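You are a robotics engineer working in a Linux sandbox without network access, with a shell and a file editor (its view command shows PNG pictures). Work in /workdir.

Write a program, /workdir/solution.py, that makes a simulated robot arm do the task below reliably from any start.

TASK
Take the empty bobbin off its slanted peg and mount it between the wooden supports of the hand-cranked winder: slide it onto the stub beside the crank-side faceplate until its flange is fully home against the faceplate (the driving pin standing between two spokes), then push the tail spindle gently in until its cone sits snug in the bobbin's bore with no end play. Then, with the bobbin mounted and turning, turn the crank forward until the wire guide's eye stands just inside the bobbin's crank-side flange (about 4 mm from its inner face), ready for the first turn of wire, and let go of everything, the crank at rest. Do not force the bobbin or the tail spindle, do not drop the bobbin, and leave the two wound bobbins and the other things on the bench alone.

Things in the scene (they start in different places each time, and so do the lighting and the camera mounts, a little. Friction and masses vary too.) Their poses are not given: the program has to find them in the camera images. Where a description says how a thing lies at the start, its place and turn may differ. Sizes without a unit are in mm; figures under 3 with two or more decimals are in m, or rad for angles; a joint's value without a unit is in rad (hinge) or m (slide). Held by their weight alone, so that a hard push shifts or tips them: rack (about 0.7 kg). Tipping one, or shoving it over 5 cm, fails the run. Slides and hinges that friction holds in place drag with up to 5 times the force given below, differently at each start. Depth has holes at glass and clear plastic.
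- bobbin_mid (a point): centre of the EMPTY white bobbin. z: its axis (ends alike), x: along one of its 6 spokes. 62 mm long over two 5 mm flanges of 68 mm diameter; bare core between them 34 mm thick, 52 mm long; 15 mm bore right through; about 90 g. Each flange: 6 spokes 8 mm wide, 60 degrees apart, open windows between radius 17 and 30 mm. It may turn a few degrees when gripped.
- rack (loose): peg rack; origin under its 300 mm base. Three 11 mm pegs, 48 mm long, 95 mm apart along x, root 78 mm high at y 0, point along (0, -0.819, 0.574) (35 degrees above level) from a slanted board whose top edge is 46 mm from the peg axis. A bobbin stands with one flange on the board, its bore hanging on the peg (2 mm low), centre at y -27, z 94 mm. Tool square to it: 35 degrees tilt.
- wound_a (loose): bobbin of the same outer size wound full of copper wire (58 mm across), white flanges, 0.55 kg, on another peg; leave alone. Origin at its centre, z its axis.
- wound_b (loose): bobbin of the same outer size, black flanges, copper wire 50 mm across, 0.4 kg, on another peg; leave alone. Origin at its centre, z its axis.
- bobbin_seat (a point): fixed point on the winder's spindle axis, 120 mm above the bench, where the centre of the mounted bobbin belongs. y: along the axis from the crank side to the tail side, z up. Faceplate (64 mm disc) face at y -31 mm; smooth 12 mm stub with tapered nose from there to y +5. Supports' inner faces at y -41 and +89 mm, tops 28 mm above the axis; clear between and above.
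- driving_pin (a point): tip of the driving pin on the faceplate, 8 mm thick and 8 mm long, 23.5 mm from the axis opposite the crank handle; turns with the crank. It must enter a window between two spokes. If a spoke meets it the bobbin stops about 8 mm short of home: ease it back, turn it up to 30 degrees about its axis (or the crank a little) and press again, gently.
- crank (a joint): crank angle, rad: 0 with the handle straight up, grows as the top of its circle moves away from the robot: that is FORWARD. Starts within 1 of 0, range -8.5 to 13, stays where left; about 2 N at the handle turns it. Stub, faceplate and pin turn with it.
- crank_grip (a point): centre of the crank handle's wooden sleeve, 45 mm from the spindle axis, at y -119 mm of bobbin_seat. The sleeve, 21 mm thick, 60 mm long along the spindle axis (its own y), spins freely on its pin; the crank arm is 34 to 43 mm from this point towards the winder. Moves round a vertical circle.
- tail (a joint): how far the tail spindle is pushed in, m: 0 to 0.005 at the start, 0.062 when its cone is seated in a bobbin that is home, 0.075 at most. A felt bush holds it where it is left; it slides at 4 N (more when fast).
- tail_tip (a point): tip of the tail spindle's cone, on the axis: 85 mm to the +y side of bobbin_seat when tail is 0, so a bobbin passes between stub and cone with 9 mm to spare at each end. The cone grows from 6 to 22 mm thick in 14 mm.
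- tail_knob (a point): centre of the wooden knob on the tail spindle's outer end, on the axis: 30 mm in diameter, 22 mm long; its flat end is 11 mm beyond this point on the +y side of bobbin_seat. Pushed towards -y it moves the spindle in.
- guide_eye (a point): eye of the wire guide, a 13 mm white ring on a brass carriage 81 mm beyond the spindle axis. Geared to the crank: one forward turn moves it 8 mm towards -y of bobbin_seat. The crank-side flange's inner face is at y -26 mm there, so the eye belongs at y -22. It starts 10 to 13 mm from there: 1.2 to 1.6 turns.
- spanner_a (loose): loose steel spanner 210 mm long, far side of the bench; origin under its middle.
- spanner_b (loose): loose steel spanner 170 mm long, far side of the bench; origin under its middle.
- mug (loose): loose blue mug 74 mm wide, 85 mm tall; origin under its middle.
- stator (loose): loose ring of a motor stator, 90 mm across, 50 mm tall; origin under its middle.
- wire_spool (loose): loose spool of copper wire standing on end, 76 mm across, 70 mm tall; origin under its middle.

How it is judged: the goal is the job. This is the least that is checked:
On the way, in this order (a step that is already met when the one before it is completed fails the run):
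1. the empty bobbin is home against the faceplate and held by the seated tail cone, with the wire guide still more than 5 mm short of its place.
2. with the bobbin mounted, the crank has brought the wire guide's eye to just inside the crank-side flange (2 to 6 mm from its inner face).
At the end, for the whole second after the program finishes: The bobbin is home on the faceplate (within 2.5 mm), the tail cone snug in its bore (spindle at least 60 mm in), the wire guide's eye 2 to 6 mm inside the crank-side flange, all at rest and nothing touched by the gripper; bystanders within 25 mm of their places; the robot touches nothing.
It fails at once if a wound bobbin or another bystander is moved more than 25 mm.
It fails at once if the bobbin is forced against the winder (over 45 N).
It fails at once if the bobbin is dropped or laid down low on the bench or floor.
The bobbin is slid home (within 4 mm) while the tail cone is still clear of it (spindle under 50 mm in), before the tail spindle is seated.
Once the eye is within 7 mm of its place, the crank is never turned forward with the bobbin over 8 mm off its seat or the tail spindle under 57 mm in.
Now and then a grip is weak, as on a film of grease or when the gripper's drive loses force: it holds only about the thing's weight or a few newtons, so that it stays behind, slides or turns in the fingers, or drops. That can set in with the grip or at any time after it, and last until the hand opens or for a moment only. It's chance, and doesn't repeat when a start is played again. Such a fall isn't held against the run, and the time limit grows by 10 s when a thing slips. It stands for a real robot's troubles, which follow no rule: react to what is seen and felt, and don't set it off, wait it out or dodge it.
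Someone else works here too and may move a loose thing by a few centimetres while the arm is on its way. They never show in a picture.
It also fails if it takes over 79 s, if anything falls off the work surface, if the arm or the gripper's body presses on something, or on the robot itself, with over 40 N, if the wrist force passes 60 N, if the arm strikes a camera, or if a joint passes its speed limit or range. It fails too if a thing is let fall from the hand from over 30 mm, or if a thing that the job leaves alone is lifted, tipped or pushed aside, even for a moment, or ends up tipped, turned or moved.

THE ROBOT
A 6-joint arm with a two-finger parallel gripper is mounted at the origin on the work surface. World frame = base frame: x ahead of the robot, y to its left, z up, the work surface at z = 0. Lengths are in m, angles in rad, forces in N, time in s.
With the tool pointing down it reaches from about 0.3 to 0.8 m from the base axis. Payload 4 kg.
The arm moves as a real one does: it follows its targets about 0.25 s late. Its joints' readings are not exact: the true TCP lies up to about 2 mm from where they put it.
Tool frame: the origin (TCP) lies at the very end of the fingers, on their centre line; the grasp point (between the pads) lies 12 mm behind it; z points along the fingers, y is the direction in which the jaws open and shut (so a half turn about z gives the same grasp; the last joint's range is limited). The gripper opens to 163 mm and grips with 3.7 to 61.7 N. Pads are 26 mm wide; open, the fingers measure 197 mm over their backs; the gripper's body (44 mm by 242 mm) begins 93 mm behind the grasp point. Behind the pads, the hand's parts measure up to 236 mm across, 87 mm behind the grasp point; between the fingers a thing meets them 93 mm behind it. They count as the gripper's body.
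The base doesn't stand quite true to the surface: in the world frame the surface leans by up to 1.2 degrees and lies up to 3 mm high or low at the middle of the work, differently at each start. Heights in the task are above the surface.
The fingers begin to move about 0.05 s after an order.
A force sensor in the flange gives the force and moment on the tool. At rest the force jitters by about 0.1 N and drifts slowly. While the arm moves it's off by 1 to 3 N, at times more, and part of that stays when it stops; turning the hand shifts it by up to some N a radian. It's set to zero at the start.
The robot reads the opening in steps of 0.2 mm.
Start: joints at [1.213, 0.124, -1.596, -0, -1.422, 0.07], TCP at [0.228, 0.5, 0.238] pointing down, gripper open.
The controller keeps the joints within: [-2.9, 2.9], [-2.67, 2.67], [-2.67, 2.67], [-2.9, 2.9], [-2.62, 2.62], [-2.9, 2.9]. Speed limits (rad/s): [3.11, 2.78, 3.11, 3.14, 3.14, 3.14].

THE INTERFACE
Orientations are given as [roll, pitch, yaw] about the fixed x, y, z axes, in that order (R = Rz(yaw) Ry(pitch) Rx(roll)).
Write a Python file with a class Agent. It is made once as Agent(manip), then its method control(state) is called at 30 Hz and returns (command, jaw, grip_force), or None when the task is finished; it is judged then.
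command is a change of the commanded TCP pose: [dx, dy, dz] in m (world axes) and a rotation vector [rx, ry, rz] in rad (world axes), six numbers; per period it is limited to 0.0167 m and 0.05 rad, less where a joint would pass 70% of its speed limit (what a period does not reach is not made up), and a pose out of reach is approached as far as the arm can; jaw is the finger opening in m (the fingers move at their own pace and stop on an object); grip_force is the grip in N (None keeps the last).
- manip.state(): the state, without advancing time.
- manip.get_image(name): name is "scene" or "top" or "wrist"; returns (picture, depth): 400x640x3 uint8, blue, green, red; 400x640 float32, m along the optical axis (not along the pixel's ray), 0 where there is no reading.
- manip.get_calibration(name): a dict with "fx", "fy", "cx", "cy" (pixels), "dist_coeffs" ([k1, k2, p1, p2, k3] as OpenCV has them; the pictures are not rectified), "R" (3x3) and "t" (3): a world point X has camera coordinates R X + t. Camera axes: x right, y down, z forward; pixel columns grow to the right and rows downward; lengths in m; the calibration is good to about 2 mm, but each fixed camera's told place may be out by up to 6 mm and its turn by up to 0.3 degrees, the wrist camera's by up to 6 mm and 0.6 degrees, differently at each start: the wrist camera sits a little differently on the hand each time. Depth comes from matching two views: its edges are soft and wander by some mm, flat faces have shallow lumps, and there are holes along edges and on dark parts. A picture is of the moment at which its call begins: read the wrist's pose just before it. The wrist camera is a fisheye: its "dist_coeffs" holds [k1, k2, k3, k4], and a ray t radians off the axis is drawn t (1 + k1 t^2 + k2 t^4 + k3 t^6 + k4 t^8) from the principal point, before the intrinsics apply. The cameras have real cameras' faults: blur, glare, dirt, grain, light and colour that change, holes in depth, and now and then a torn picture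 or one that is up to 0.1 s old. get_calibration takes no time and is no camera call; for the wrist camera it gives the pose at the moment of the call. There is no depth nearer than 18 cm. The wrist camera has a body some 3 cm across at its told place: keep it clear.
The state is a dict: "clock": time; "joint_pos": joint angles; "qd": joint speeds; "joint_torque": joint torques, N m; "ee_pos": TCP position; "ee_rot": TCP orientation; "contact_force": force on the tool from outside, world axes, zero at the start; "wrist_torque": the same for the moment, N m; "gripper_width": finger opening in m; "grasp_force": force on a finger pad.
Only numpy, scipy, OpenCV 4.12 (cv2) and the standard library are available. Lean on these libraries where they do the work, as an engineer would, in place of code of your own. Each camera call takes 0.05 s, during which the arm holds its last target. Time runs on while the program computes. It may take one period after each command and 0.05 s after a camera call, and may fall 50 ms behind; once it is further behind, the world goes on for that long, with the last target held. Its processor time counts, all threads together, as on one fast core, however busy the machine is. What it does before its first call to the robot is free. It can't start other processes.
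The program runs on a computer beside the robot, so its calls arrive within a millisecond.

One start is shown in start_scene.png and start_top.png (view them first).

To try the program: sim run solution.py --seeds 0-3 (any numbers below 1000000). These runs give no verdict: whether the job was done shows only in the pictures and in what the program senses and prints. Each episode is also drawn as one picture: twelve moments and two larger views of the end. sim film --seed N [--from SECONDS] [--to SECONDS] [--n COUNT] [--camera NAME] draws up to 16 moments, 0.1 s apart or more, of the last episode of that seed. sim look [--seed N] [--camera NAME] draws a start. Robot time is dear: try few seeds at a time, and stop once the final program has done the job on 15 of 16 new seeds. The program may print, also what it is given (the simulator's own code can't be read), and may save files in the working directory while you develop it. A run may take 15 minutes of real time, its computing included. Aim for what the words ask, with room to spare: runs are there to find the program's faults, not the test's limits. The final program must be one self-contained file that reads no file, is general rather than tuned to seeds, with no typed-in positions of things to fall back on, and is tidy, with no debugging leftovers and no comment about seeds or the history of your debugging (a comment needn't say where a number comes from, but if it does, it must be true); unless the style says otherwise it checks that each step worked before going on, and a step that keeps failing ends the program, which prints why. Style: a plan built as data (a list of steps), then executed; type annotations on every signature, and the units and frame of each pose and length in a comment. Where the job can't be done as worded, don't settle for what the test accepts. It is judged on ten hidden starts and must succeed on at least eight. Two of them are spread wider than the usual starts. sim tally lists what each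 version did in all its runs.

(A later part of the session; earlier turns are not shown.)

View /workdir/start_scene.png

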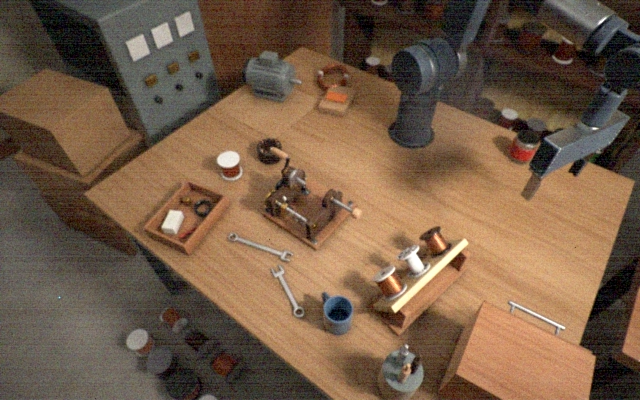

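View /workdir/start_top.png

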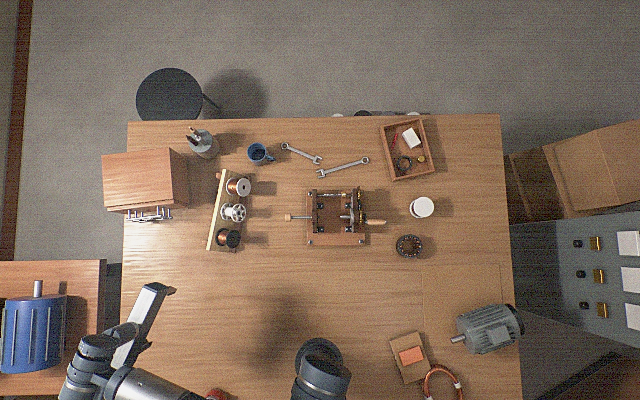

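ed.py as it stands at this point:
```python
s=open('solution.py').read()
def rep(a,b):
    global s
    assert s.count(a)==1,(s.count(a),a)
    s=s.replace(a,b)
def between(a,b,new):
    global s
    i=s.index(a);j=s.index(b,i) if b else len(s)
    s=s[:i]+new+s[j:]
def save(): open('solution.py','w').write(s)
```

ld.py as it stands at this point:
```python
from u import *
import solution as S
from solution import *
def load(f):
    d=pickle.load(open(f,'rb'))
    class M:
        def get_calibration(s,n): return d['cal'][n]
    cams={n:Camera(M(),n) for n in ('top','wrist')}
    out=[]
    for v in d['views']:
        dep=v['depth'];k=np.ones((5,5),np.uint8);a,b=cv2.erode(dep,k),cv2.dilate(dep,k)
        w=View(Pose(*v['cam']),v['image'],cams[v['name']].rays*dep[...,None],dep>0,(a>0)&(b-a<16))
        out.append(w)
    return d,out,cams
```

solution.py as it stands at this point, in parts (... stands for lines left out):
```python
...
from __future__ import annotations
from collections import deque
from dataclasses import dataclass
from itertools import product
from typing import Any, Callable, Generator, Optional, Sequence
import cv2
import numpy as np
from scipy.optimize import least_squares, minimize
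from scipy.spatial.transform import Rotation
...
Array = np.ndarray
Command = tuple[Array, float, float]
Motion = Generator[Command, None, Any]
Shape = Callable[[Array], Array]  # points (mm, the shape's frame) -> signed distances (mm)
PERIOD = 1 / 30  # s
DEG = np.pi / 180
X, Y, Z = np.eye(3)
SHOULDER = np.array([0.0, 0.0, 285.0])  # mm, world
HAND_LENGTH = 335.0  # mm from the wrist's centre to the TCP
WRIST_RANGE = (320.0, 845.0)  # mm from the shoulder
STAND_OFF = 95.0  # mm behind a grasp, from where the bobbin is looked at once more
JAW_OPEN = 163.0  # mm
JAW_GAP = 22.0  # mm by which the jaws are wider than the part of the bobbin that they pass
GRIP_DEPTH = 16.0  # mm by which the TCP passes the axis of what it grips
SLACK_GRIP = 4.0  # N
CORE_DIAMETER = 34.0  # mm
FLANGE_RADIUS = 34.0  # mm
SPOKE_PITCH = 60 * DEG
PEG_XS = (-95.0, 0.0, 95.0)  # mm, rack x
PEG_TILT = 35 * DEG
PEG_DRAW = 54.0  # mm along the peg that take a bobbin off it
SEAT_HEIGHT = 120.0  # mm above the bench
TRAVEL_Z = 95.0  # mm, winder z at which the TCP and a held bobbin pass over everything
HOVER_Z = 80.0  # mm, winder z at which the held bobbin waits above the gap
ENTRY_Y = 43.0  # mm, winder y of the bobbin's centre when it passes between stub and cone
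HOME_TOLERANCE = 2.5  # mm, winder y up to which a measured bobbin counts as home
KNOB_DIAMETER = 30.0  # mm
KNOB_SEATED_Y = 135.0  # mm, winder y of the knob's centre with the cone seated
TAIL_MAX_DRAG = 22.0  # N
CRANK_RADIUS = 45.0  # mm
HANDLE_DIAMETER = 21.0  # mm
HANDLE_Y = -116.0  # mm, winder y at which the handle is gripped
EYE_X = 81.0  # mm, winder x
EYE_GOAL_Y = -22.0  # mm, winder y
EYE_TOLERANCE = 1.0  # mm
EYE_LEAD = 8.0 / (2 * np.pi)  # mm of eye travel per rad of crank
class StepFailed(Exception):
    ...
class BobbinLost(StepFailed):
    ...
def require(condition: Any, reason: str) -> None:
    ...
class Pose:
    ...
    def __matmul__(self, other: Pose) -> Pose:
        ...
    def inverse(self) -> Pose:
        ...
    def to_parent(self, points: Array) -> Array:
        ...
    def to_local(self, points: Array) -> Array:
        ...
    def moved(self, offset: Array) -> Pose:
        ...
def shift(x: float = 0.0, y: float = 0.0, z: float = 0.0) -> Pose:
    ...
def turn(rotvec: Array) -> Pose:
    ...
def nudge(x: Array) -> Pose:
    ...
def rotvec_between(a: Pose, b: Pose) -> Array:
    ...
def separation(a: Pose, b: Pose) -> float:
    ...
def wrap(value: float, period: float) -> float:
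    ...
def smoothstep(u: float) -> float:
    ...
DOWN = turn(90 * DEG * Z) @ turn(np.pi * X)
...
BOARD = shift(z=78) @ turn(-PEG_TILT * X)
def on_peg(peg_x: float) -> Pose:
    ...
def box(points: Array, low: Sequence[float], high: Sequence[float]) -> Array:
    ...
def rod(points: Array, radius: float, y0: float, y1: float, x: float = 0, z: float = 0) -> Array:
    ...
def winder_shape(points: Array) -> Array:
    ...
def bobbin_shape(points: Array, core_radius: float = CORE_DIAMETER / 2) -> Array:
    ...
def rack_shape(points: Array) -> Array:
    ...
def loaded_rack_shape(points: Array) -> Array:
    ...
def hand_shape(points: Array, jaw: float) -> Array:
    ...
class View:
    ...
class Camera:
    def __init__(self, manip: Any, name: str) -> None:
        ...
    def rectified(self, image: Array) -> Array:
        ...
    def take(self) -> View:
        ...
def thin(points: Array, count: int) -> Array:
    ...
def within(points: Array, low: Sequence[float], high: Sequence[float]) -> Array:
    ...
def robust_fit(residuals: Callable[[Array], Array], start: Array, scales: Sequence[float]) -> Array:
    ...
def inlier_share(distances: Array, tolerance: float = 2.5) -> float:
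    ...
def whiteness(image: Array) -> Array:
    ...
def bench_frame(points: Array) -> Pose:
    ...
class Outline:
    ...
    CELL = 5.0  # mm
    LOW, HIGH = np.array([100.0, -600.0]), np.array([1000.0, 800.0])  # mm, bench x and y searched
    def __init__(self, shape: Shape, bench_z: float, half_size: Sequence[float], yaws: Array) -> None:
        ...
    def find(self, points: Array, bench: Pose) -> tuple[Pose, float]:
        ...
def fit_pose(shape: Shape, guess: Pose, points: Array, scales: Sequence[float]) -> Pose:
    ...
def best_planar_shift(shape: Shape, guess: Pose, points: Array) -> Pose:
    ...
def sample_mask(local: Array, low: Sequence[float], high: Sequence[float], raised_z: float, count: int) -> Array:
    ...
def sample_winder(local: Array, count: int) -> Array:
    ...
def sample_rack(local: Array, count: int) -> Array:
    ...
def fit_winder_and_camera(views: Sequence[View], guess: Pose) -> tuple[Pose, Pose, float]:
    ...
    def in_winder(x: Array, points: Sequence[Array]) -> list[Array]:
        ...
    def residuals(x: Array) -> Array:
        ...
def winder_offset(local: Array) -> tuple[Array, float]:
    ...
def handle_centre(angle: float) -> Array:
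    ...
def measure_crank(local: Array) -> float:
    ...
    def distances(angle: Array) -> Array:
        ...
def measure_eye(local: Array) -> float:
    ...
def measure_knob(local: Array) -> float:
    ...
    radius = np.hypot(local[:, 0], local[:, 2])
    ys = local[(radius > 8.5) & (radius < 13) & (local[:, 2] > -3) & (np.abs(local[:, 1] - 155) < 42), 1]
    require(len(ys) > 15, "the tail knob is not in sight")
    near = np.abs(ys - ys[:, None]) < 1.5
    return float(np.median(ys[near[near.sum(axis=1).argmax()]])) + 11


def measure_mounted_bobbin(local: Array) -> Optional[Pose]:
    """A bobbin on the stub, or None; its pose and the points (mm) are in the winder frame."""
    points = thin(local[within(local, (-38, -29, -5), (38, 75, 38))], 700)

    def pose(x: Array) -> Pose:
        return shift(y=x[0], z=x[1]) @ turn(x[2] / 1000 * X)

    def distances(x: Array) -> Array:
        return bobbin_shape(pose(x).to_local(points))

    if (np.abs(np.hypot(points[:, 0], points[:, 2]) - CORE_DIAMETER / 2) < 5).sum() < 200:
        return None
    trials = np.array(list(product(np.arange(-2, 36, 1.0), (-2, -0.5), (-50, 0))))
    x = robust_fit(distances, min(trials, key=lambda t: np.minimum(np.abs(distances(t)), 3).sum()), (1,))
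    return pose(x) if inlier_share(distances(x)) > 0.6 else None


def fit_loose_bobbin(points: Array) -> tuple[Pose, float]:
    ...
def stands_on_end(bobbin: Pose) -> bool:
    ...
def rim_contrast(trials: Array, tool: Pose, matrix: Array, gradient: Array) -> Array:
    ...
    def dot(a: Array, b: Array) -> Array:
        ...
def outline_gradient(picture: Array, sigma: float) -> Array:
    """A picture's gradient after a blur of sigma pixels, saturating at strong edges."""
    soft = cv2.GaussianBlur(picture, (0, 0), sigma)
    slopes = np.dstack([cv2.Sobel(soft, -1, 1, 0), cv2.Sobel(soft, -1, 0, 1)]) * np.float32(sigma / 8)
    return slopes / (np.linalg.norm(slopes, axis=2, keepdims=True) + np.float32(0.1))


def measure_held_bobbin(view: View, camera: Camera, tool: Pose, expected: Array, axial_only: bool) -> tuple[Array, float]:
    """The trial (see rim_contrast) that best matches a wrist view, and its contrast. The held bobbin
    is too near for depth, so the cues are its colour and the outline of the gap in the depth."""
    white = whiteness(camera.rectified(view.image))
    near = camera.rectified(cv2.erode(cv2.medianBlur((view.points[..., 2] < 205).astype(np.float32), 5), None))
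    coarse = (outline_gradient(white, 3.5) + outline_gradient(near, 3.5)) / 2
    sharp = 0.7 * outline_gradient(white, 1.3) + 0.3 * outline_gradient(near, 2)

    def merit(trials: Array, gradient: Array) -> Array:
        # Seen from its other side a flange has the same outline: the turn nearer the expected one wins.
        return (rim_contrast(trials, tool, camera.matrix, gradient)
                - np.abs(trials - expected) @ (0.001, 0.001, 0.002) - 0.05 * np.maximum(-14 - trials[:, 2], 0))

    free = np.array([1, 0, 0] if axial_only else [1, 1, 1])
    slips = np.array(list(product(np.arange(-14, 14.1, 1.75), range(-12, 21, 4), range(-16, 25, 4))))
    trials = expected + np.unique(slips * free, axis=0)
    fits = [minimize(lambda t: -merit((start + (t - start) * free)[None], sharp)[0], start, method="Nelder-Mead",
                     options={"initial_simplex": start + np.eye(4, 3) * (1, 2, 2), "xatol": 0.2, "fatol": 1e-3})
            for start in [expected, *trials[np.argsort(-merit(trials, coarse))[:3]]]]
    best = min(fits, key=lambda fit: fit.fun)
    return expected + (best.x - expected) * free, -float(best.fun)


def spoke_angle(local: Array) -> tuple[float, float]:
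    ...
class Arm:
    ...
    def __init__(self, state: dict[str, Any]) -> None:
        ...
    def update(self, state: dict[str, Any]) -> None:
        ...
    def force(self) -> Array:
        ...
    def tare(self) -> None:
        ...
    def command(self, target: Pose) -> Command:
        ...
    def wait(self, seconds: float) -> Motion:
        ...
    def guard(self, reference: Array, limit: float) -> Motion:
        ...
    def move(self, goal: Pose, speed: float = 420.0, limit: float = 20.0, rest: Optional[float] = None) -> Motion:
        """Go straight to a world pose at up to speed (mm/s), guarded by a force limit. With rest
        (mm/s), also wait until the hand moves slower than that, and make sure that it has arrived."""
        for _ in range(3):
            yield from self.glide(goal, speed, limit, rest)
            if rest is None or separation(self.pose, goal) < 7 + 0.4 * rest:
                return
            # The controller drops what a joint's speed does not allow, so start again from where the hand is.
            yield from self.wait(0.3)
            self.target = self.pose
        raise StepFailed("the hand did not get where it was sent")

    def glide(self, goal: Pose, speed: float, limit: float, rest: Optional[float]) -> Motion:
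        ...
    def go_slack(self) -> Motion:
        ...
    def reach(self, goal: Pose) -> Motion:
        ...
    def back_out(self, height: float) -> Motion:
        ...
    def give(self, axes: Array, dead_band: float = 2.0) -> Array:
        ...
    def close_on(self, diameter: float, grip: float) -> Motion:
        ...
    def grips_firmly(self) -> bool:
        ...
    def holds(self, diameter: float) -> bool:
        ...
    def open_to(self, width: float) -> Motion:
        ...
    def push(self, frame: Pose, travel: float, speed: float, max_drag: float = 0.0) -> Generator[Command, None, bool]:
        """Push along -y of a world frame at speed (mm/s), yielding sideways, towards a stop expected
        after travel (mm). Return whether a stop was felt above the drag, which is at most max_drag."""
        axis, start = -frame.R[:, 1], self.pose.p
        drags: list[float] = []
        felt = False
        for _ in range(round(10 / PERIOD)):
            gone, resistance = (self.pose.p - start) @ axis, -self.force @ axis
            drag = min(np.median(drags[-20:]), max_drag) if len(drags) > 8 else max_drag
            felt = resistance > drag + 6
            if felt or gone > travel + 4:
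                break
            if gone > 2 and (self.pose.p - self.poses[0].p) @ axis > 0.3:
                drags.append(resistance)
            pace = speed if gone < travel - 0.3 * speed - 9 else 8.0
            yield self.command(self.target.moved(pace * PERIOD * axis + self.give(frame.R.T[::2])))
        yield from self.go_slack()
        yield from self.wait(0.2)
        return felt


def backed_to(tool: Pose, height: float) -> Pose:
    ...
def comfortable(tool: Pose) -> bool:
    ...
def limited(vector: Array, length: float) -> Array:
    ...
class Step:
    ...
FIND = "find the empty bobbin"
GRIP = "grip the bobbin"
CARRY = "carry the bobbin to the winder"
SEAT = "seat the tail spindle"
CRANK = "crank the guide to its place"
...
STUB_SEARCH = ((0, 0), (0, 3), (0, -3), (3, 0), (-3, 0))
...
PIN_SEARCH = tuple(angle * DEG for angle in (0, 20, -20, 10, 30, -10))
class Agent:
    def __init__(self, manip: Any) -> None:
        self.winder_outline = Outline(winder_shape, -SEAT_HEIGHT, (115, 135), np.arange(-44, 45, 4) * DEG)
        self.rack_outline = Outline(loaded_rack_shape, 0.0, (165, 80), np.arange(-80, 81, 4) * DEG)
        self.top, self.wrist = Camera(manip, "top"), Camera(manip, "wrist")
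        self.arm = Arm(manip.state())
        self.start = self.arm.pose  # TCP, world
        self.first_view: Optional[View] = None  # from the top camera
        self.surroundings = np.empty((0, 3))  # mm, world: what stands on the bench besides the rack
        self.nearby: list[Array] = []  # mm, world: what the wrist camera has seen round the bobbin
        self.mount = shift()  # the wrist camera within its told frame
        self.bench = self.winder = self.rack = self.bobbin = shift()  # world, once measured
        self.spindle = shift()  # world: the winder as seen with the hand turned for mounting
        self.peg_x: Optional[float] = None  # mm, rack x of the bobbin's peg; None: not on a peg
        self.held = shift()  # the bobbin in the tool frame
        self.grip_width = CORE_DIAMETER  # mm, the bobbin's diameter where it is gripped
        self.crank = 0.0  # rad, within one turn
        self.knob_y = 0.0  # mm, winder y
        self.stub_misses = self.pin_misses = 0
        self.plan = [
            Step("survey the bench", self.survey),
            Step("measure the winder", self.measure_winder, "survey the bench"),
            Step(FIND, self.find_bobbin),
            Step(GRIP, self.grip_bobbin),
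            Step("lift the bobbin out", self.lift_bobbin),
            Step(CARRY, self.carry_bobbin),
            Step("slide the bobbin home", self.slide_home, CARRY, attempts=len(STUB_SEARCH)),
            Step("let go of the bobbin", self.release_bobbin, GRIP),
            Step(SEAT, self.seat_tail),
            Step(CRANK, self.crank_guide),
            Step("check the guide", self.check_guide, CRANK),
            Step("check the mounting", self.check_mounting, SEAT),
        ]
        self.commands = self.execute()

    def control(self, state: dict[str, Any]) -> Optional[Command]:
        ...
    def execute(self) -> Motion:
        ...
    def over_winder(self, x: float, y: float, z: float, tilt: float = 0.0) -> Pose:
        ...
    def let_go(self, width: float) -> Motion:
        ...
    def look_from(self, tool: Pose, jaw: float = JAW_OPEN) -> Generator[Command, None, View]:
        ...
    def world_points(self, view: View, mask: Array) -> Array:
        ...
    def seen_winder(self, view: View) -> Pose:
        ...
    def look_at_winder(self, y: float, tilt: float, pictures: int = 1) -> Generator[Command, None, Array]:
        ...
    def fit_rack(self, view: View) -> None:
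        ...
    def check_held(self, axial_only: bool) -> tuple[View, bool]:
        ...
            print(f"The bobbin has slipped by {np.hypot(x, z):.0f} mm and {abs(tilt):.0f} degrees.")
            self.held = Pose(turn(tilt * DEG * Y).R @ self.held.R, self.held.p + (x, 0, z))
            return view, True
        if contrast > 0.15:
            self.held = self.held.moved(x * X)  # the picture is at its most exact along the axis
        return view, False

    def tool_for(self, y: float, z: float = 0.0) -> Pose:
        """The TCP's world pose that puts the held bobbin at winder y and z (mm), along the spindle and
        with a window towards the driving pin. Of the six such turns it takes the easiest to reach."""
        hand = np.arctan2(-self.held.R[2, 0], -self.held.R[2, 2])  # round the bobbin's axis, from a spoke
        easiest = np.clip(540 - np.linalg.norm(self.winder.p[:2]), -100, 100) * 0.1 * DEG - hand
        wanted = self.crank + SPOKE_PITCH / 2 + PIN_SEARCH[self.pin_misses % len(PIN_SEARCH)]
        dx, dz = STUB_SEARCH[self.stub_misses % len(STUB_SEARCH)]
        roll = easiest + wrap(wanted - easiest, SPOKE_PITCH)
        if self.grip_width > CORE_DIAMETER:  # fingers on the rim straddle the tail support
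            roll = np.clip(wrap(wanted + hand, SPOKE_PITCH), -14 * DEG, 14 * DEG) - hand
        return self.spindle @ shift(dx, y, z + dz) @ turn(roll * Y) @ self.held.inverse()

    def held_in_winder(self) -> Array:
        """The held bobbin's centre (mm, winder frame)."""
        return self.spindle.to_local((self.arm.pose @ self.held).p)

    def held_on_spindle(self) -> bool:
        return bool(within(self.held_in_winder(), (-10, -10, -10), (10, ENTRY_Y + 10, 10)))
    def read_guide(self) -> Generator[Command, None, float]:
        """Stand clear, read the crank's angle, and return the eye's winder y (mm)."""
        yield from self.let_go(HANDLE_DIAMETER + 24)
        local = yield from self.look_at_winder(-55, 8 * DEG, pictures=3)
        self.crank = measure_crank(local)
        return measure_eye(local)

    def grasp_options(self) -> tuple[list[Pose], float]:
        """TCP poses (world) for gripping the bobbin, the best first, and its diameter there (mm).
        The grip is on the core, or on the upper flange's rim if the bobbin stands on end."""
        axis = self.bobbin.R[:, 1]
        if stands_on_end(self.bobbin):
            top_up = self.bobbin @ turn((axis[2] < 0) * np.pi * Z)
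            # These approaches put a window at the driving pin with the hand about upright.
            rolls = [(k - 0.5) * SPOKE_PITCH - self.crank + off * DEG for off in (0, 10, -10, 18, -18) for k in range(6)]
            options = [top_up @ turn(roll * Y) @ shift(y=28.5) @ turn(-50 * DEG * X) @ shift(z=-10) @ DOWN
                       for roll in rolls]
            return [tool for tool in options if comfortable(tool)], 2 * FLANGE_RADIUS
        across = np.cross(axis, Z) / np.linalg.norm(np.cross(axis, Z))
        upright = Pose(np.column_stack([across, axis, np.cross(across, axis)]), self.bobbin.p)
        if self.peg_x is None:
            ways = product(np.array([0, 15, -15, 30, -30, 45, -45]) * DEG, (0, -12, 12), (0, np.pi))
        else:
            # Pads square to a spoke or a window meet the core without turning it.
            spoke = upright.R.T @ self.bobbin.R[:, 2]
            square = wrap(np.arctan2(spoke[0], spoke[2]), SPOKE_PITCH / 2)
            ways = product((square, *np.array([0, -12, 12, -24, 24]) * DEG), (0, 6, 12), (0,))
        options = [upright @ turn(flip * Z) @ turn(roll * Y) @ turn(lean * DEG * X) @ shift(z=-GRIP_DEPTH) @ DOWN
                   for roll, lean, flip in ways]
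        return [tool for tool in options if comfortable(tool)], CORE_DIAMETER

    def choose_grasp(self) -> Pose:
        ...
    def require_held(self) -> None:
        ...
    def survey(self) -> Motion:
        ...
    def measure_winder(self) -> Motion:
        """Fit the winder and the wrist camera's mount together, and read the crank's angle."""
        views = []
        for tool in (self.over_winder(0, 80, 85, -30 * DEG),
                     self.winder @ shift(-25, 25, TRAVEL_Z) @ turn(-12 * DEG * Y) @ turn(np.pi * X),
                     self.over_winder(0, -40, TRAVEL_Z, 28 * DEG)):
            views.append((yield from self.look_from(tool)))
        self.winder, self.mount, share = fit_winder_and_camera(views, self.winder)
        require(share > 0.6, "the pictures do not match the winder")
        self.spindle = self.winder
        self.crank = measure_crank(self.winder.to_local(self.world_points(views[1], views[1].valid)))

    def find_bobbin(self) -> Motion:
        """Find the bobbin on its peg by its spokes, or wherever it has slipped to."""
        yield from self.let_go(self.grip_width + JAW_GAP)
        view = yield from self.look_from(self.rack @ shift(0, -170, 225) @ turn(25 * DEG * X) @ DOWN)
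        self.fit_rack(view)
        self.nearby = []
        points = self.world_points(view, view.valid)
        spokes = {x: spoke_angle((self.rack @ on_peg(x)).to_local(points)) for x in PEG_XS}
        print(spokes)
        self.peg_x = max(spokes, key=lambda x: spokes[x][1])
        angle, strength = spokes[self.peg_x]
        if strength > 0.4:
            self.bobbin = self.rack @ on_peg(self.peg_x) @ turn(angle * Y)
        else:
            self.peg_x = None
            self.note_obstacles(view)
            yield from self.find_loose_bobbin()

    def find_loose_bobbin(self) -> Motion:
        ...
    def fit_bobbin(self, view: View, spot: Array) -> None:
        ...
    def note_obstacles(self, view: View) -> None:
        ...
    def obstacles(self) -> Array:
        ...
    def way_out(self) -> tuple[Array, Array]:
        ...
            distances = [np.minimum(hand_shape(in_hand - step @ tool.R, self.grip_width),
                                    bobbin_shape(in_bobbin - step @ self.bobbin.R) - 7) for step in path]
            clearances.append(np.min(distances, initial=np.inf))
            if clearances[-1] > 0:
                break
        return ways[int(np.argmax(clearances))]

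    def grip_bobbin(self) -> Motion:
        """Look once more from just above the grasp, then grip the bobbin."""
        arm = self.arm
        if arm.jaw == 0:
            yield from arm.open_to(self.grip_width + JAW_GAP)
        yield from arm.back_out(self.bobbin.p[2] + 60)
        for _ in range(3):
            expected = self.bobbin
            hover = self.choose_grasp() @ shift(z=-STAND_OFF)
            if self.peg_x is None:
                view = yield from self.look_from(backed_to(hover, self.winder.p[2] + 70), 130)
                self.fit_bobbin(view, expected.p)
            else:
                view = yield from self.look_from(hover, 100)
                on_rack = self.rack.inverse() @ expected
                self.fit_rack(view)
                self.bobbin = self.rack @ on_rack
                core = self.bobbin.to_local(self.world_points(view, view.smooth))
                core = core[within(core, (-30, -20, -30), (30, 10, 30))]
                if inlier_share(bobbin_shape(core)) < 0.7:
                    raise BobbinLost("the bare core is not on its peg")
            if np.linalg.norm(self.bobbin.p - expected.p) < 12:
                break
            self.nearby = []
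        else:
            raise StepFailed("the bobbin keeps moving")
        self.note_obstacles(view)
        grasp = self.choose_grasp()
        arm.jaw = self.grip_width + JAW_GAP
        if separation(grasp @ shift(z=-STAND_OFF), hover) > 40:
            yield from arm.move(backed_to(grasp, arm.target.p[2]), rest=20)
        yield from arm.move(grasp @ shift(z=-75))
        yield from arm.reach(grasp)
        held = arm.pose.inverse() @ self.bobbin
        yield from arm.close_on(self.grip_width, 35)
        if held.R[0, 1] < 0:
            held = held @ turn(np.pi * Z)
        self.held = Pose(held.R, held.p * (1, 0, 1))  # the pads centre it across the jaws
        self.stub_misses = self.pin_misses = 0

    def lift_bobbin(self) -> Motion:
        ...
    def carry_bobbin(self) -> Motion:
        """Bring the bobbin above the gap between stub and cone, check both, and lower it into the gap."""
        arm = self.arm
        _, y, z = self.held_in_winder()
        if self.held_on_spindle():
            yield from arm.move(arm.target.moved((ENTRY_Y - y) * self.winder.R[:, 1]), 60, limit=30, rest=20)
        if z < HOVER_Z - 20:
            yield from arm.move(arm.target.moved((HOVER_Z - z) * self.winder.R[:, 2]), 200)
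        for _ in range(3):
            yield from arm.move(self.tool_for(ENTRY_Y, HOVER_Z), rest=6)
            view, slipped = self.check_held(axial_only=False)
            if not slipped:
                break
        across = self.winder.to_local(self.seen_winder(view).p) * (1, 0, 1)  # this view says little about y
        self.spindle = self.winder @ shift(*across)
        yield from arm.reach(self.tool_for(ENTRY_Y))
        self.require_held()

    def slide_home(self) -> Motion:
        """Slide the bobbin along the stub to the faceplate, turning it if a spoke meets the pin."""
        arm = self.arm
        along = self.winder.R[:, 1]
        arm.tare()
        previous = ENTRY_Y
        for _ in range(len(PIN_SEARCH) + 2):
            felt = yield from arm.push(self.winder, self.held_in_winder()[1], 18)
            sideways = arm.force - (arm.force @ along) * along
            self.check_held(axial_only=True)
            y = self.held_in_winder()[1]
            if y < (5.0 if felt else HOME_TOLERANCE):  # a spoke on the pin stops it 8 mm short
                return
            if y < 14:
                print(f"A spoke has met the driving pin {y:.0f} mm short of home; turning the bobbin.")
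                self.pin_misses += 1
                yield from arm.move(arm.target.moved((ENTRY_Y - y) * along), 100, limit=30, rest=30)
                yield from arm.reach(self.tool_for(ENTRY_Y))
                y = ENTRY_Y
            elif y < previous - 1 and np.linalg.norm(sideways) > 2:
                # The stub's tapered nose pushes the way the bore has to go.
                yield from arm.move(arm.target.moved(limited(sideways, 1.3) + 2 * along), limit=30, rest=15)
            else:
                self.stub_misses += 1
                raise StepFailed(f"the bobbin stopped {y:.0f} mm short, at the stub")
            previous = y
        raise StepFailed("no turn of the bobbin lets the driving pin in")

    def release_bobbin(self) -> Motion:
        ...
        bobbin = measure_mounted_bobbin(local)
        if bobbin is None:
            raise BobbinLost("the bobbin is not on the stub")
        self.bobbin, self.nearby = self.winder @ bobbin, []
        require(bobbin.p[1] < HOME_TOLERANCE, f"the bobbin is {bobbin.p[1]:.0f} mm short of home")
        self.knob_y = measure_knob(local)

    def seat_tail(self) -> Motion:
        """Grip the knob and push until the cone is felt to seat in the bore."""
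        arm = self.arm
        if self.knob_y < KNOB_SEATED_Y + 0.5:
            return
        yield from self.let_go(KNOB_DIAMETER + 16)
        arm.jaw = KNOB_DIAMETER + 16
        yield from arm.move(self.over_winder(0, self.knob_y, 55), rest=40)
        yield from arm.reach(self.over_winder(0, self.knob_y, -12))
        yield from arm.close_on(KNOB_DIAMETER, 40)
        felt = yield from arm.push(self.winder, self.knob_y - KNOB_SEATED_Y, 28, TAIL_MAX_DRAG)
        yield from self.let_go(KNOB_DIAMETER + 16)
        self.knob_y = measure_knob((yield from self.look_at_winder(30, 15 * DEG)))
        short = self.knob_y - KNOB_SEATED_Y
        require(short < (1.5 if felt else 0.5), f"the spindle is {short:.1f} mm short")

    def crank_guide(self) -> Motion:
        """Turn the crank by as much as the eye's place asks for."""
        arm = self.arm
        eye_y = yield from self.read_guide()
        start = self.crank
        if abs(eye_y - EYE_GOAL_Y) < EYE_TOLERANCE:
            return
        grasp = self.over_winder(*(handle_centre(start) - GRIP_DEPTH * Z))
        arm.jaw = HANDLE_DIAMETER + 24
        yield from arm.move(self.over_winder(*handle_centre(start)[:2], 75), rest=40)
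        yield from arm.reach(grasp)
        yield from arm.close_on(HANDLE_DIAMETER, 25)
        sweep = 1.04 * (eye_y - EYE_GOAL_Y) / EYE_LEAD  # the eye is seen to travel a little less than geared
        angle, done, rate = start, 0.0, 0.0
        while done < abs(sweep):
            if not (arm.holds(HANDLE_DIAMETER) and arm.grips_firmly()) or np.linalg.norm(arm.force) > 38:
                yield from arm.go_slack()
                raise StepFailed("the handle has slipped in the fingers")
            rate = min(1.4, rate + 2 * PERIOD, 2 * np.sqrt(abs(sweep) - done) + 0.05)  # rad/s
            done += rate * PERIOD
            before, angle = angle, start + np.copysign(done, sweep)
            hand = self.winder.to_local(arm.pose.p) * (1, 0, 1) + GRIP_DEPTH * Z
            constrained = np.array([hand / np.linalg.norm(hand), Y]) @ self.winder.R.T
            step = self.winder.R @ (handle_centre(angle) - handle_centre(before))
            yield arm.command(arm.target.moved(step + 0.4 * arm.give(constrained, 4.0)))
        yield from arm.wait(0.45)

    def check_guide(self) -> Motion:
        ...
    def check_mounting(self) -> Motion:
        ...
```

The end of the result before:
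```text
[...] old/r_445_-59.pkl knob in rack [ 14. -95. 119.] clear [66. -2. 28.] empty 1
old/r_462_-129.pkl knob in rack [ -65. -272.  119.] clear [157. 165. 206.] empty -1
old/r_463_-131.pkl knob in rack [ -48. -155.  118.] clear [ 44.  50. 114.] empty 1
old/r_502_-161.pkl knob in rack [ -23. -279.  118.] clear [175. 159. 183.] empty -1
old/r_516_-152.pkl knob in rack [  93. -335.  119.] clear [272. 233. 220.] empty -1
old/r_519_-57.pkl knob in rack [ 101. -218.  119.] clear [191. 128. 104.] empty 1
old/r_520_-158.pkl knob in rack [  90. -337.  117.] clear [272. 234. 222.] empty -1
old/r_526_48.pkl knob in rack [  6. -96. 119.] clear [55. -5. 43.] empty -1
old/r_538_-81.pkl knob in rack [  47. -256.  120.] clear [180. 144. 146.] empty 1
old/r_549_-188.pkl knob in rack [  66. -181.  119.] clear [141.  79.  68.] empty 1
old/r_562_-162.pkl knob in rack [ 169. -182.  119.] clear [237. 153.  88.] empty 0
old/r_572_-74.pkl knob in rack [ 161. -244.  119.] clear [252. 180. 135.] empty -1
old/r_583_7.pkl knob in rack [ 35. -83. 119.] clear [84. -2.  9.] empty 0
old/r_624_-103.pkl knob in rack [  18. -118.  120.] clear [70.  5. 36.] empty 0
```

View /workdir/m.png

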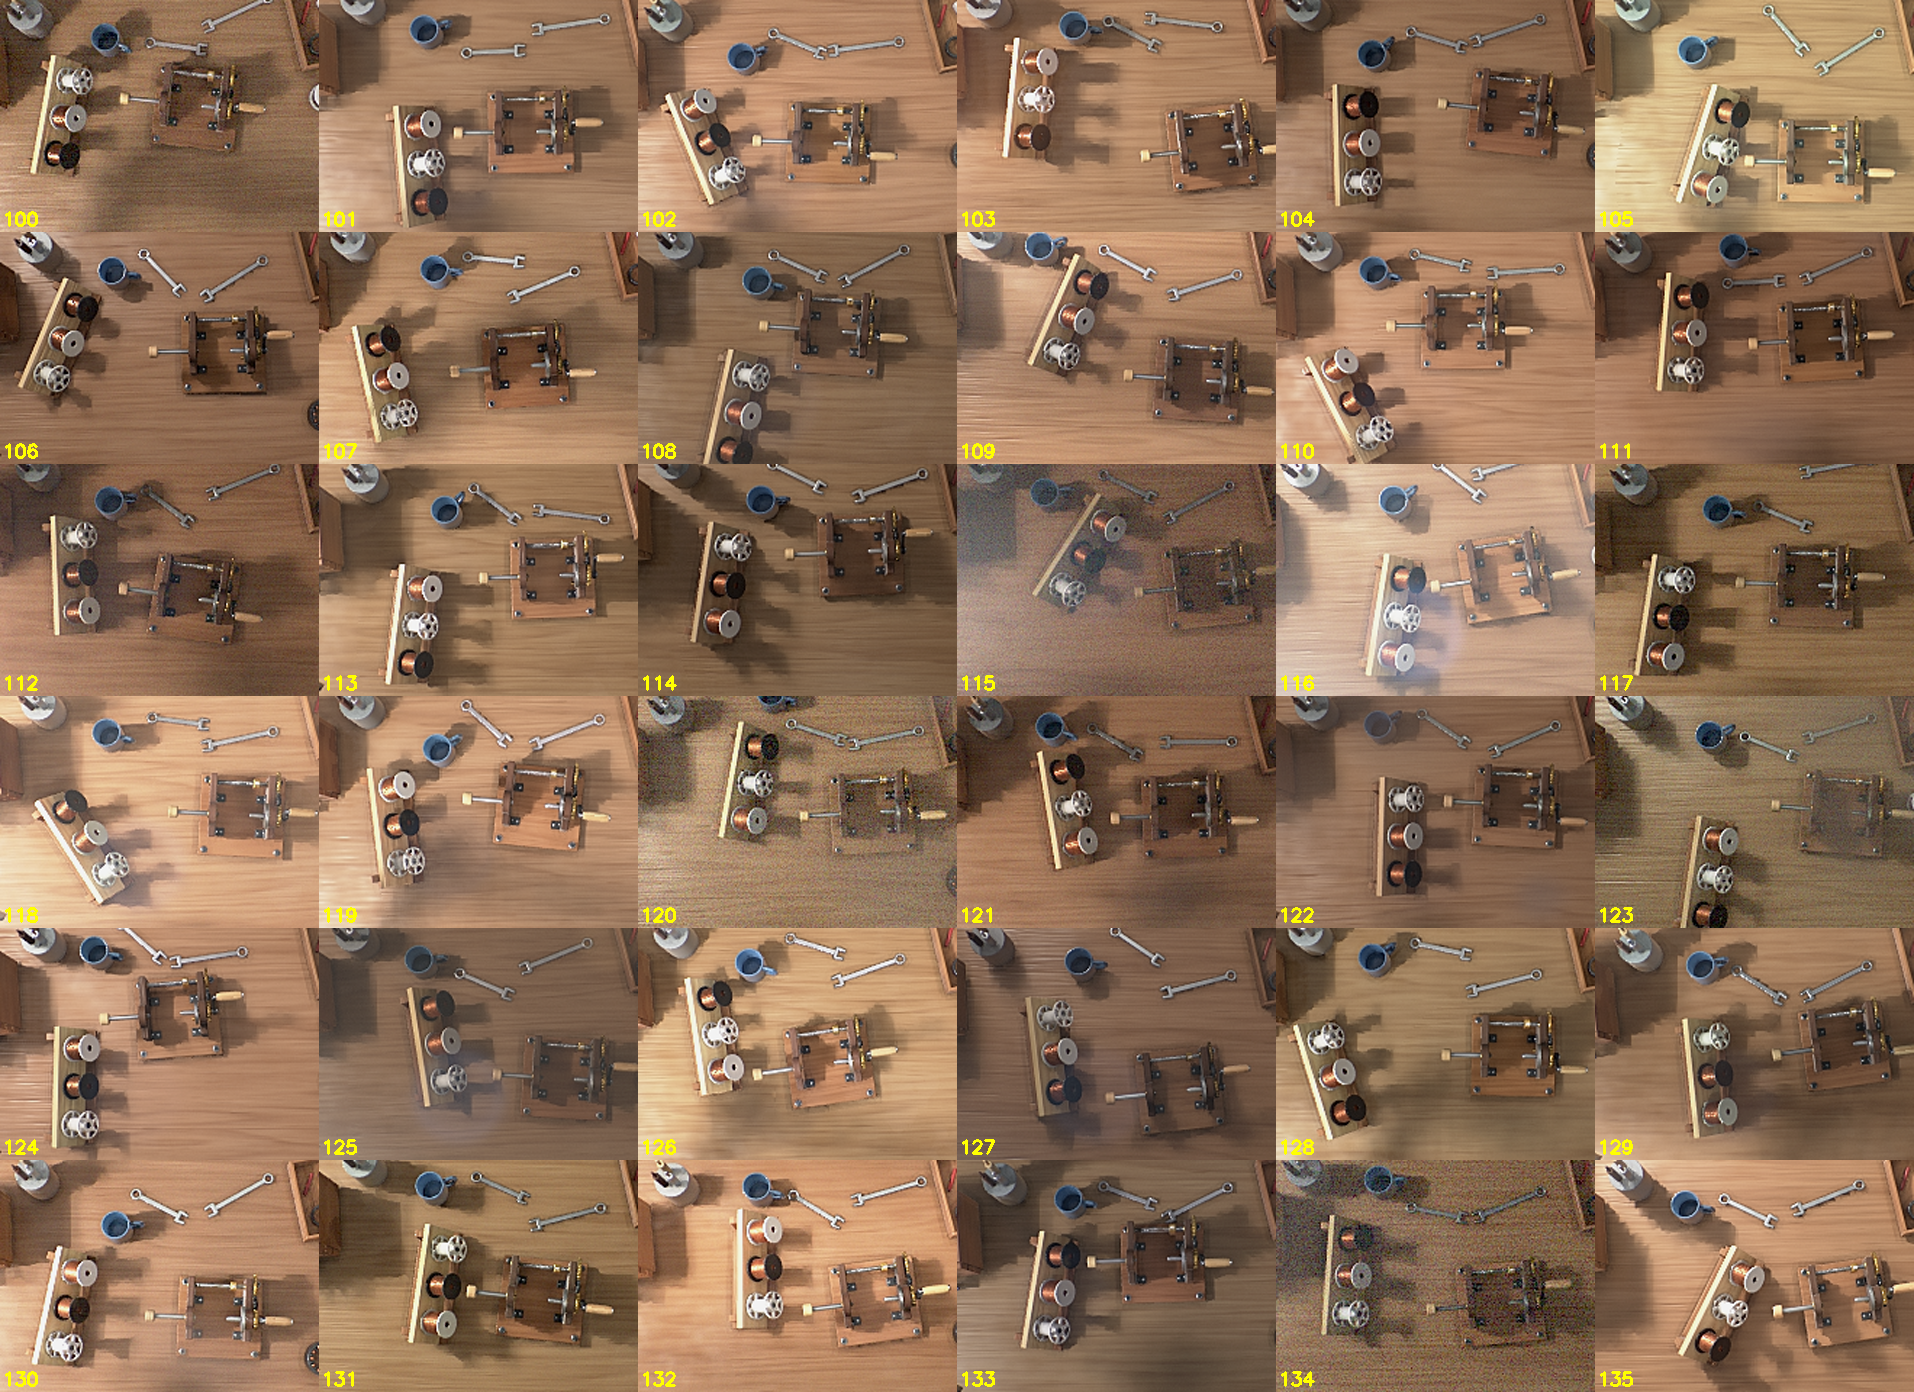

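```bash
cd /workdir; cat > edit.py <<'E'
from ed import *
import ed
rep("        print(spokes)\n","")
rep("ENTRY_Y = 43.0  # mm, winder y of the bobbin's centre when it passes between stub and cone\n",'''STUB_TIP_Y = 5.0  # mm, winder y
CONE_OUT_Y = 81.0  # mm, winder y from which the cone's tip counts as fully out
CONE_CLEAR_Y = 73.0  # mm, winder y from which the bobbin passes between the stub and the cone's tip
''')
rep("def measure_mounted_bobbin",'''def measure_cone(local: Array) -> float:
    """The winder y (mm) of the tail cone's tip, up to CONE_OUT_Y, from points in the winder frame (mm)."""
    ys = np.sort(local[within(local, (-4, 30, -3), (4, CONE_OUT_Y, 13)), 1])
    return float(ys[8]) if len(ys) > 20 else CONE_OUT_Y


def measure_mounted_bobbin''')
# calibration views
between("        views = []\n        for tool in","        self.winder, self.mount",'''        views = []
        across = self.winder @ shift(-25, 25, TRAVEL_Z) @ turn(-12 * DEG * Y) @ turn(np.pi * X)
        for tool, jaw in ((self.over_winder(0, 80, 85, -30 * DEG), JAW_OPEN),
                          (across, 20.0),  # open fingers would hide the handle and the knob
                          (self.over_winder(0, -40, TRAVEL_Z, 28 * DEG), JAW_OPEN)):
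            views.append((yield from self.look_from(tool, jaw)))
''')
rep('''        self.crank = measure_crank(self.winder.to_local(self.world_points(views[1], views[1].valid)))
''','''        local = self.winder.to_local(self.world_points(views[1], views[1].valid))
        self.crank, self.knob_y = measure_crank(local), measure_knob(local)
''')
rep("and read the crank's angle.\"\"\"","and read the crank and the tail.\"\"\"")
rep("        self.knob_y = 0.0  # mm, winder y\n","        self.knob_y = 0.0  # mm, winder y\n        self.entry_y = (STUB_TIP_Y + CONE_OUT_Y) / 2  # mm, winder y of the middle of the gap between stub and cone\n")
rep("            Step(GRIP, self.grip_bobbin),","            Step(\"make room in front of the peg\", self.make_room),\n            Step(GRIP, self.grip_bobbin),")
rep('''    def grip_bobbin(self)''','''    def knob_clearance(self, knob_y: float) -> float:
        """How near (mm) the bobbin passes a knob at winder y (mm) when drawn off its peg and raised."""
        rings = [turn(angle * Y).to_parent(np.array([[15, -11, 0], [15, 0, 0], [15, 10, 0], [8, 11, 0]]))
                 for angle in np.arange(0, 360, 15) * DEG]
        knob = self.winder.to_parent(np.vstack(rings) + knob_y * Y)
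        hanging = self.rack @ on_peg(self.peg_x)
        path = [hanging @ shift(y=-drawn) for drawn in np.linspace(0, PEG_DRAW, 19)]
        path += [path[-1].moved(height * Z) for height in range(3, 45, 3)]
        return float(min(bobbin_shape(pose.to_local(knob)).min() for pose in path))

    def make_room(self) -> Motion:
        """Push the tail spindle part of the way in if its knob would trap the bobbin on the peg."""
        if self.peg_x is None or self.knob_clearance(self.knob_y) > 3:
            return
        places = [y for y in np.arange(self.knob_y, KNOB_SEATED_Y + 22, -2) if self.knob_clearance(y) > 6]
        require(places, "the winder stands too close to the peg")
        print(f"The tail knob is in the bobbin's way; pushing it in by {self.knob_y - places[0]:.0f} mm.")
        yield from self.push_knob(places[0] + PUSH_OVERRUN)
        require(self.knob_clearance(self.knob_y) > 3, "the knob is still in the way")

    def grip_bobbin(self)''')
rep("gone > travel + 4:","gone > travel + PUSH_OVERRUN:")
rep("SLACK_GRIP =","PUSH_OVERRUN = 4.0  # mm by which a push goes on past the stop that it expects\nSLACK_GRIP =")
between("    def seat_tail","    def crank_guide",'''    def seat_tail(self) -> Motion:
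        """Push the tail spindle in until its cone is felt to seat in the bore."""
        if self.knob_y < KNOB_SEATED_Y + 0.5:
            return
        felt = yield from self.push_knob(KNOB_SEATED_Y)
        short = self.knob_y - KNOB_SEATED_Y
        require(short < (1.5 if felt else 0.5), f"the spindle is {short:.1f} mm short")

''')
rep("    def grasp_options",'''    def push_knob(self, stop_y: float) -> Generator[Command, None, bool]:
        """Grip the knob, push it towards a stop at winder y (mm), let go and measure where it is.
        Return whether a stop was felt."""
        arm = self.arm
        yield from self.let_go(KNOB_DIAMETER + 16)
        arm.jaw = KNOB_DIAMETER + 16
        yield from arm.move(self.over_winder(0, self.knob_y, 55), rest=40)
        yield from arm.reach(self.over_winder(0, self.knob_y, -12))
        yield from arm.close_on(KNOB_DIAMETER, 40)
        felt = yield from arm.push(self.winder, self.knob_y - stop_y, 28, TAIL_MAX_DRAG)
        yield from self.let_go(KNOB_DIAMETER + 16)
        self.knob_y = measure_knob((yield from self.look_at_winder(30, 15 * DEG)))
        return felt

    def push_cone_out(self, cone_y: float) -> Motion:
        """Push the tail spindle out from winder y (mm) with a spoke of the held bobbin, which is
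        tilted so that its other flange passes over the stub."""
        arm = self.arm
        print(f"The cone is {CONE_OUT_Y - cone_y:.0f} mm into the gap; pushing it back.")
        roll = self.easiest_roll(0.0)
        at_tip = self.spindle @ shift(y=cone_y - 6) @ turn(-17 * DEG * X) @ shift(0, -31, 27) @ turn(roll * Y)
        tool = at_tip @ self.held.inverse()
        yield from arm.move(tool.moved(40 * Z), rest=30)
        yield from arm.reach(tool)
        arm.grip = 60.0
        travel = CONE_OUT_Y - 2.5 - PUSH_OVERRUN - (cone_y - 6)
        yield from arm.push(self.winder @ turn(np.pi * Z), travel, 20, TAIL_MAX_DRAG)
        yield from arm.move(arm.target.moved(-12 * self.winder.R[:, 1]), limit=30)
        yield from arm.move(arm.target.moved(40 * Z), limit=30)

    def grasp_options''')
between("    def tool_for","    def held_in_winder",'''    def easiest_roll(self, spoke: float) -> float:
        """Of the six turns of the held bobbin about the spindle that put a spoke at an angle from
        straight up, the one that is easiest for the arm."""
        hand = np.arctan2(-self.held.R[2, 0], -self.held.R[2, 2])  # round the bobbin's axis, from a spoke
        if self.grip_width > CORE_DIAMETER:  # fingers on the rim straddle the tail support
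            return np.clip(wrap(spoke + hand, SPOKE_PITCH), -14 * DEG, 14 * DEG) - hand
        easiest = np.clip(540 - np.linalg.norm(self.winder.p[:2]), -100, 100) * 0.1 * DEG - hand
        return easiest + wrap(spoke - easiest, SPOKE_PITCH)

    def entry_pose(self, z: float = 0.0) -> Pose:
        """The TCP's world pose that puts the held bobbin at winder z (mm) in the gap between stub and
        cone, along the spindle and with a window towards the driving pin."""
        roll = self.easiest_roll(self.crank + SPOKE_PITCH / 2 + PIN_SEARCH[self.pin_misses % len(PIN_SEARCH)])
        dx, dz = STUB_SEARCH[self.stub_misses % len(STUB_SEARCH)]
        return self.spindle @ shift(dx, self.entry_y, z + dz) @ turn(roll * Y) @ self.held.inverse()

''')
ed.s=ed.s.replace("self.tool_for(ENTRY_Y, HOVER_Z)","self.entry_pose(HOVER_Z)").replace("self.tool_for(ENTRY_Y)","self.entry_pose()").replace("ENTRY_Y","self.entry_y")
between("        for _ in range(3):\n            yield from arm.move(self.entry_pose(HOVER_Z)","        yield from arm.reach(self.entry_pose())\n        self.require_held",'''        for _ in range(5):
            yield from arm.move(self.entry_pose(HOVER_Z), rest=6)
            view, slipped = self.check_held(axial_only=False)
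            if slipped:
                continue
            seen = self.seen_winder(view)
            self.spindle = self.winder @ shift(*self.winder.to_local(seen.p) * (1, 0, 1))  # the view says little of y
            cone_y = measure_cone(self.spindle.to_local(self.world_points(view, view.valid)))
            if cone_y > CONE_CLEAR_Y:
                break
            yield from self.push_cone_out(cone_y)
        else:
            raise StepFailed("the bobbin does not keep still in the hand, or the gap stays too narrow")
        self.entry_y = (STUB_TIP_Y + cone_y) / 2
''')
rep("def measure_held_bobbin(view: View, camera: Camera, tool: Pose, expected: Array, axial_only: bool) -> tuple[Array, float]:","def measure_held_bobbin(view: View, camera: Camera, tool: Pose, expected: Array,\n                        axial_only: bool) -> tuple[Array, float]:")
rep("self.crank + off * DEG for off in","self.crank + off * DEG\n                     for off in")
save()
E
python3 edit.py; cat > t16.py <<'E'
from ld import *
import glob
for f in sorted(glob.glob('old/r_*')):
  d,V,cams=load(f);W=Pose(*d['winder']);M=Pose(*d['views'][-1]['mount']);r=[]
  for i,v in enumerate(V):
    t=W.to_local(d['views'][i]['tool'][1])
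    if abs(d['views'][i]['width']-34)<2 and 50<t[2]<90 and abs(t[1]-43)<10:
      L=W.to_local((v.camera@M).to_parent(v.points[v.valid]));ys=np.sort(L[within(L,(-4,30,-3),(4,88,13)),1]);r.append((round(measure_cone(L),1),round(float(ys[8]),1)))
  L=W.to_local((V[2].camera@M).to_parent(V[2].points[V[2].valid]))
  print(f,r,round(measure_knob(L)-112,1))
E
python3 t16.py
```

```text
old/r_443_-59.pkl [(81.0, 84.2)] 83.1
old/r_445_-59.pkl [(81.0, 86.5)] 83.2
old/r_462_-129.pkl [] 82.4
old/r_463_-131.pkl [] 82.6
old/r_502_-161.pkl [(81.0, 82.8)] 82.6
old/r_516_-152.pkl [(81.0, 87.6)] 84.7
old/r_519_-57.pkl [(81.0, 85.5)] 84.4
old/r_520_-158.pkl [(81.0, 85.7)] 84.0
old/r_526_48.pkl [(81.0, 83.4), (81.0, 83.1)] 82.2
old/r_538_-81.pkl [(81.0, 85.4)] 82.6
old/r_549_-188.pkl [] 83.4
old/r_562_-162.pkl [(81.0, 85.3), (81.0, 86.1), (81.0, 85.6)] 83.3
old/r_572_-74.pkl [(81.0, 85.2)] 83.5
old/r_583_7.pkl [(79.0, 79.0), (81.0, 80.7), (81.0, 80.9), (81.0, 80.4)] 80.0
old/r_624_-103.pkl [(81.0, 86.6)] 83.7
```

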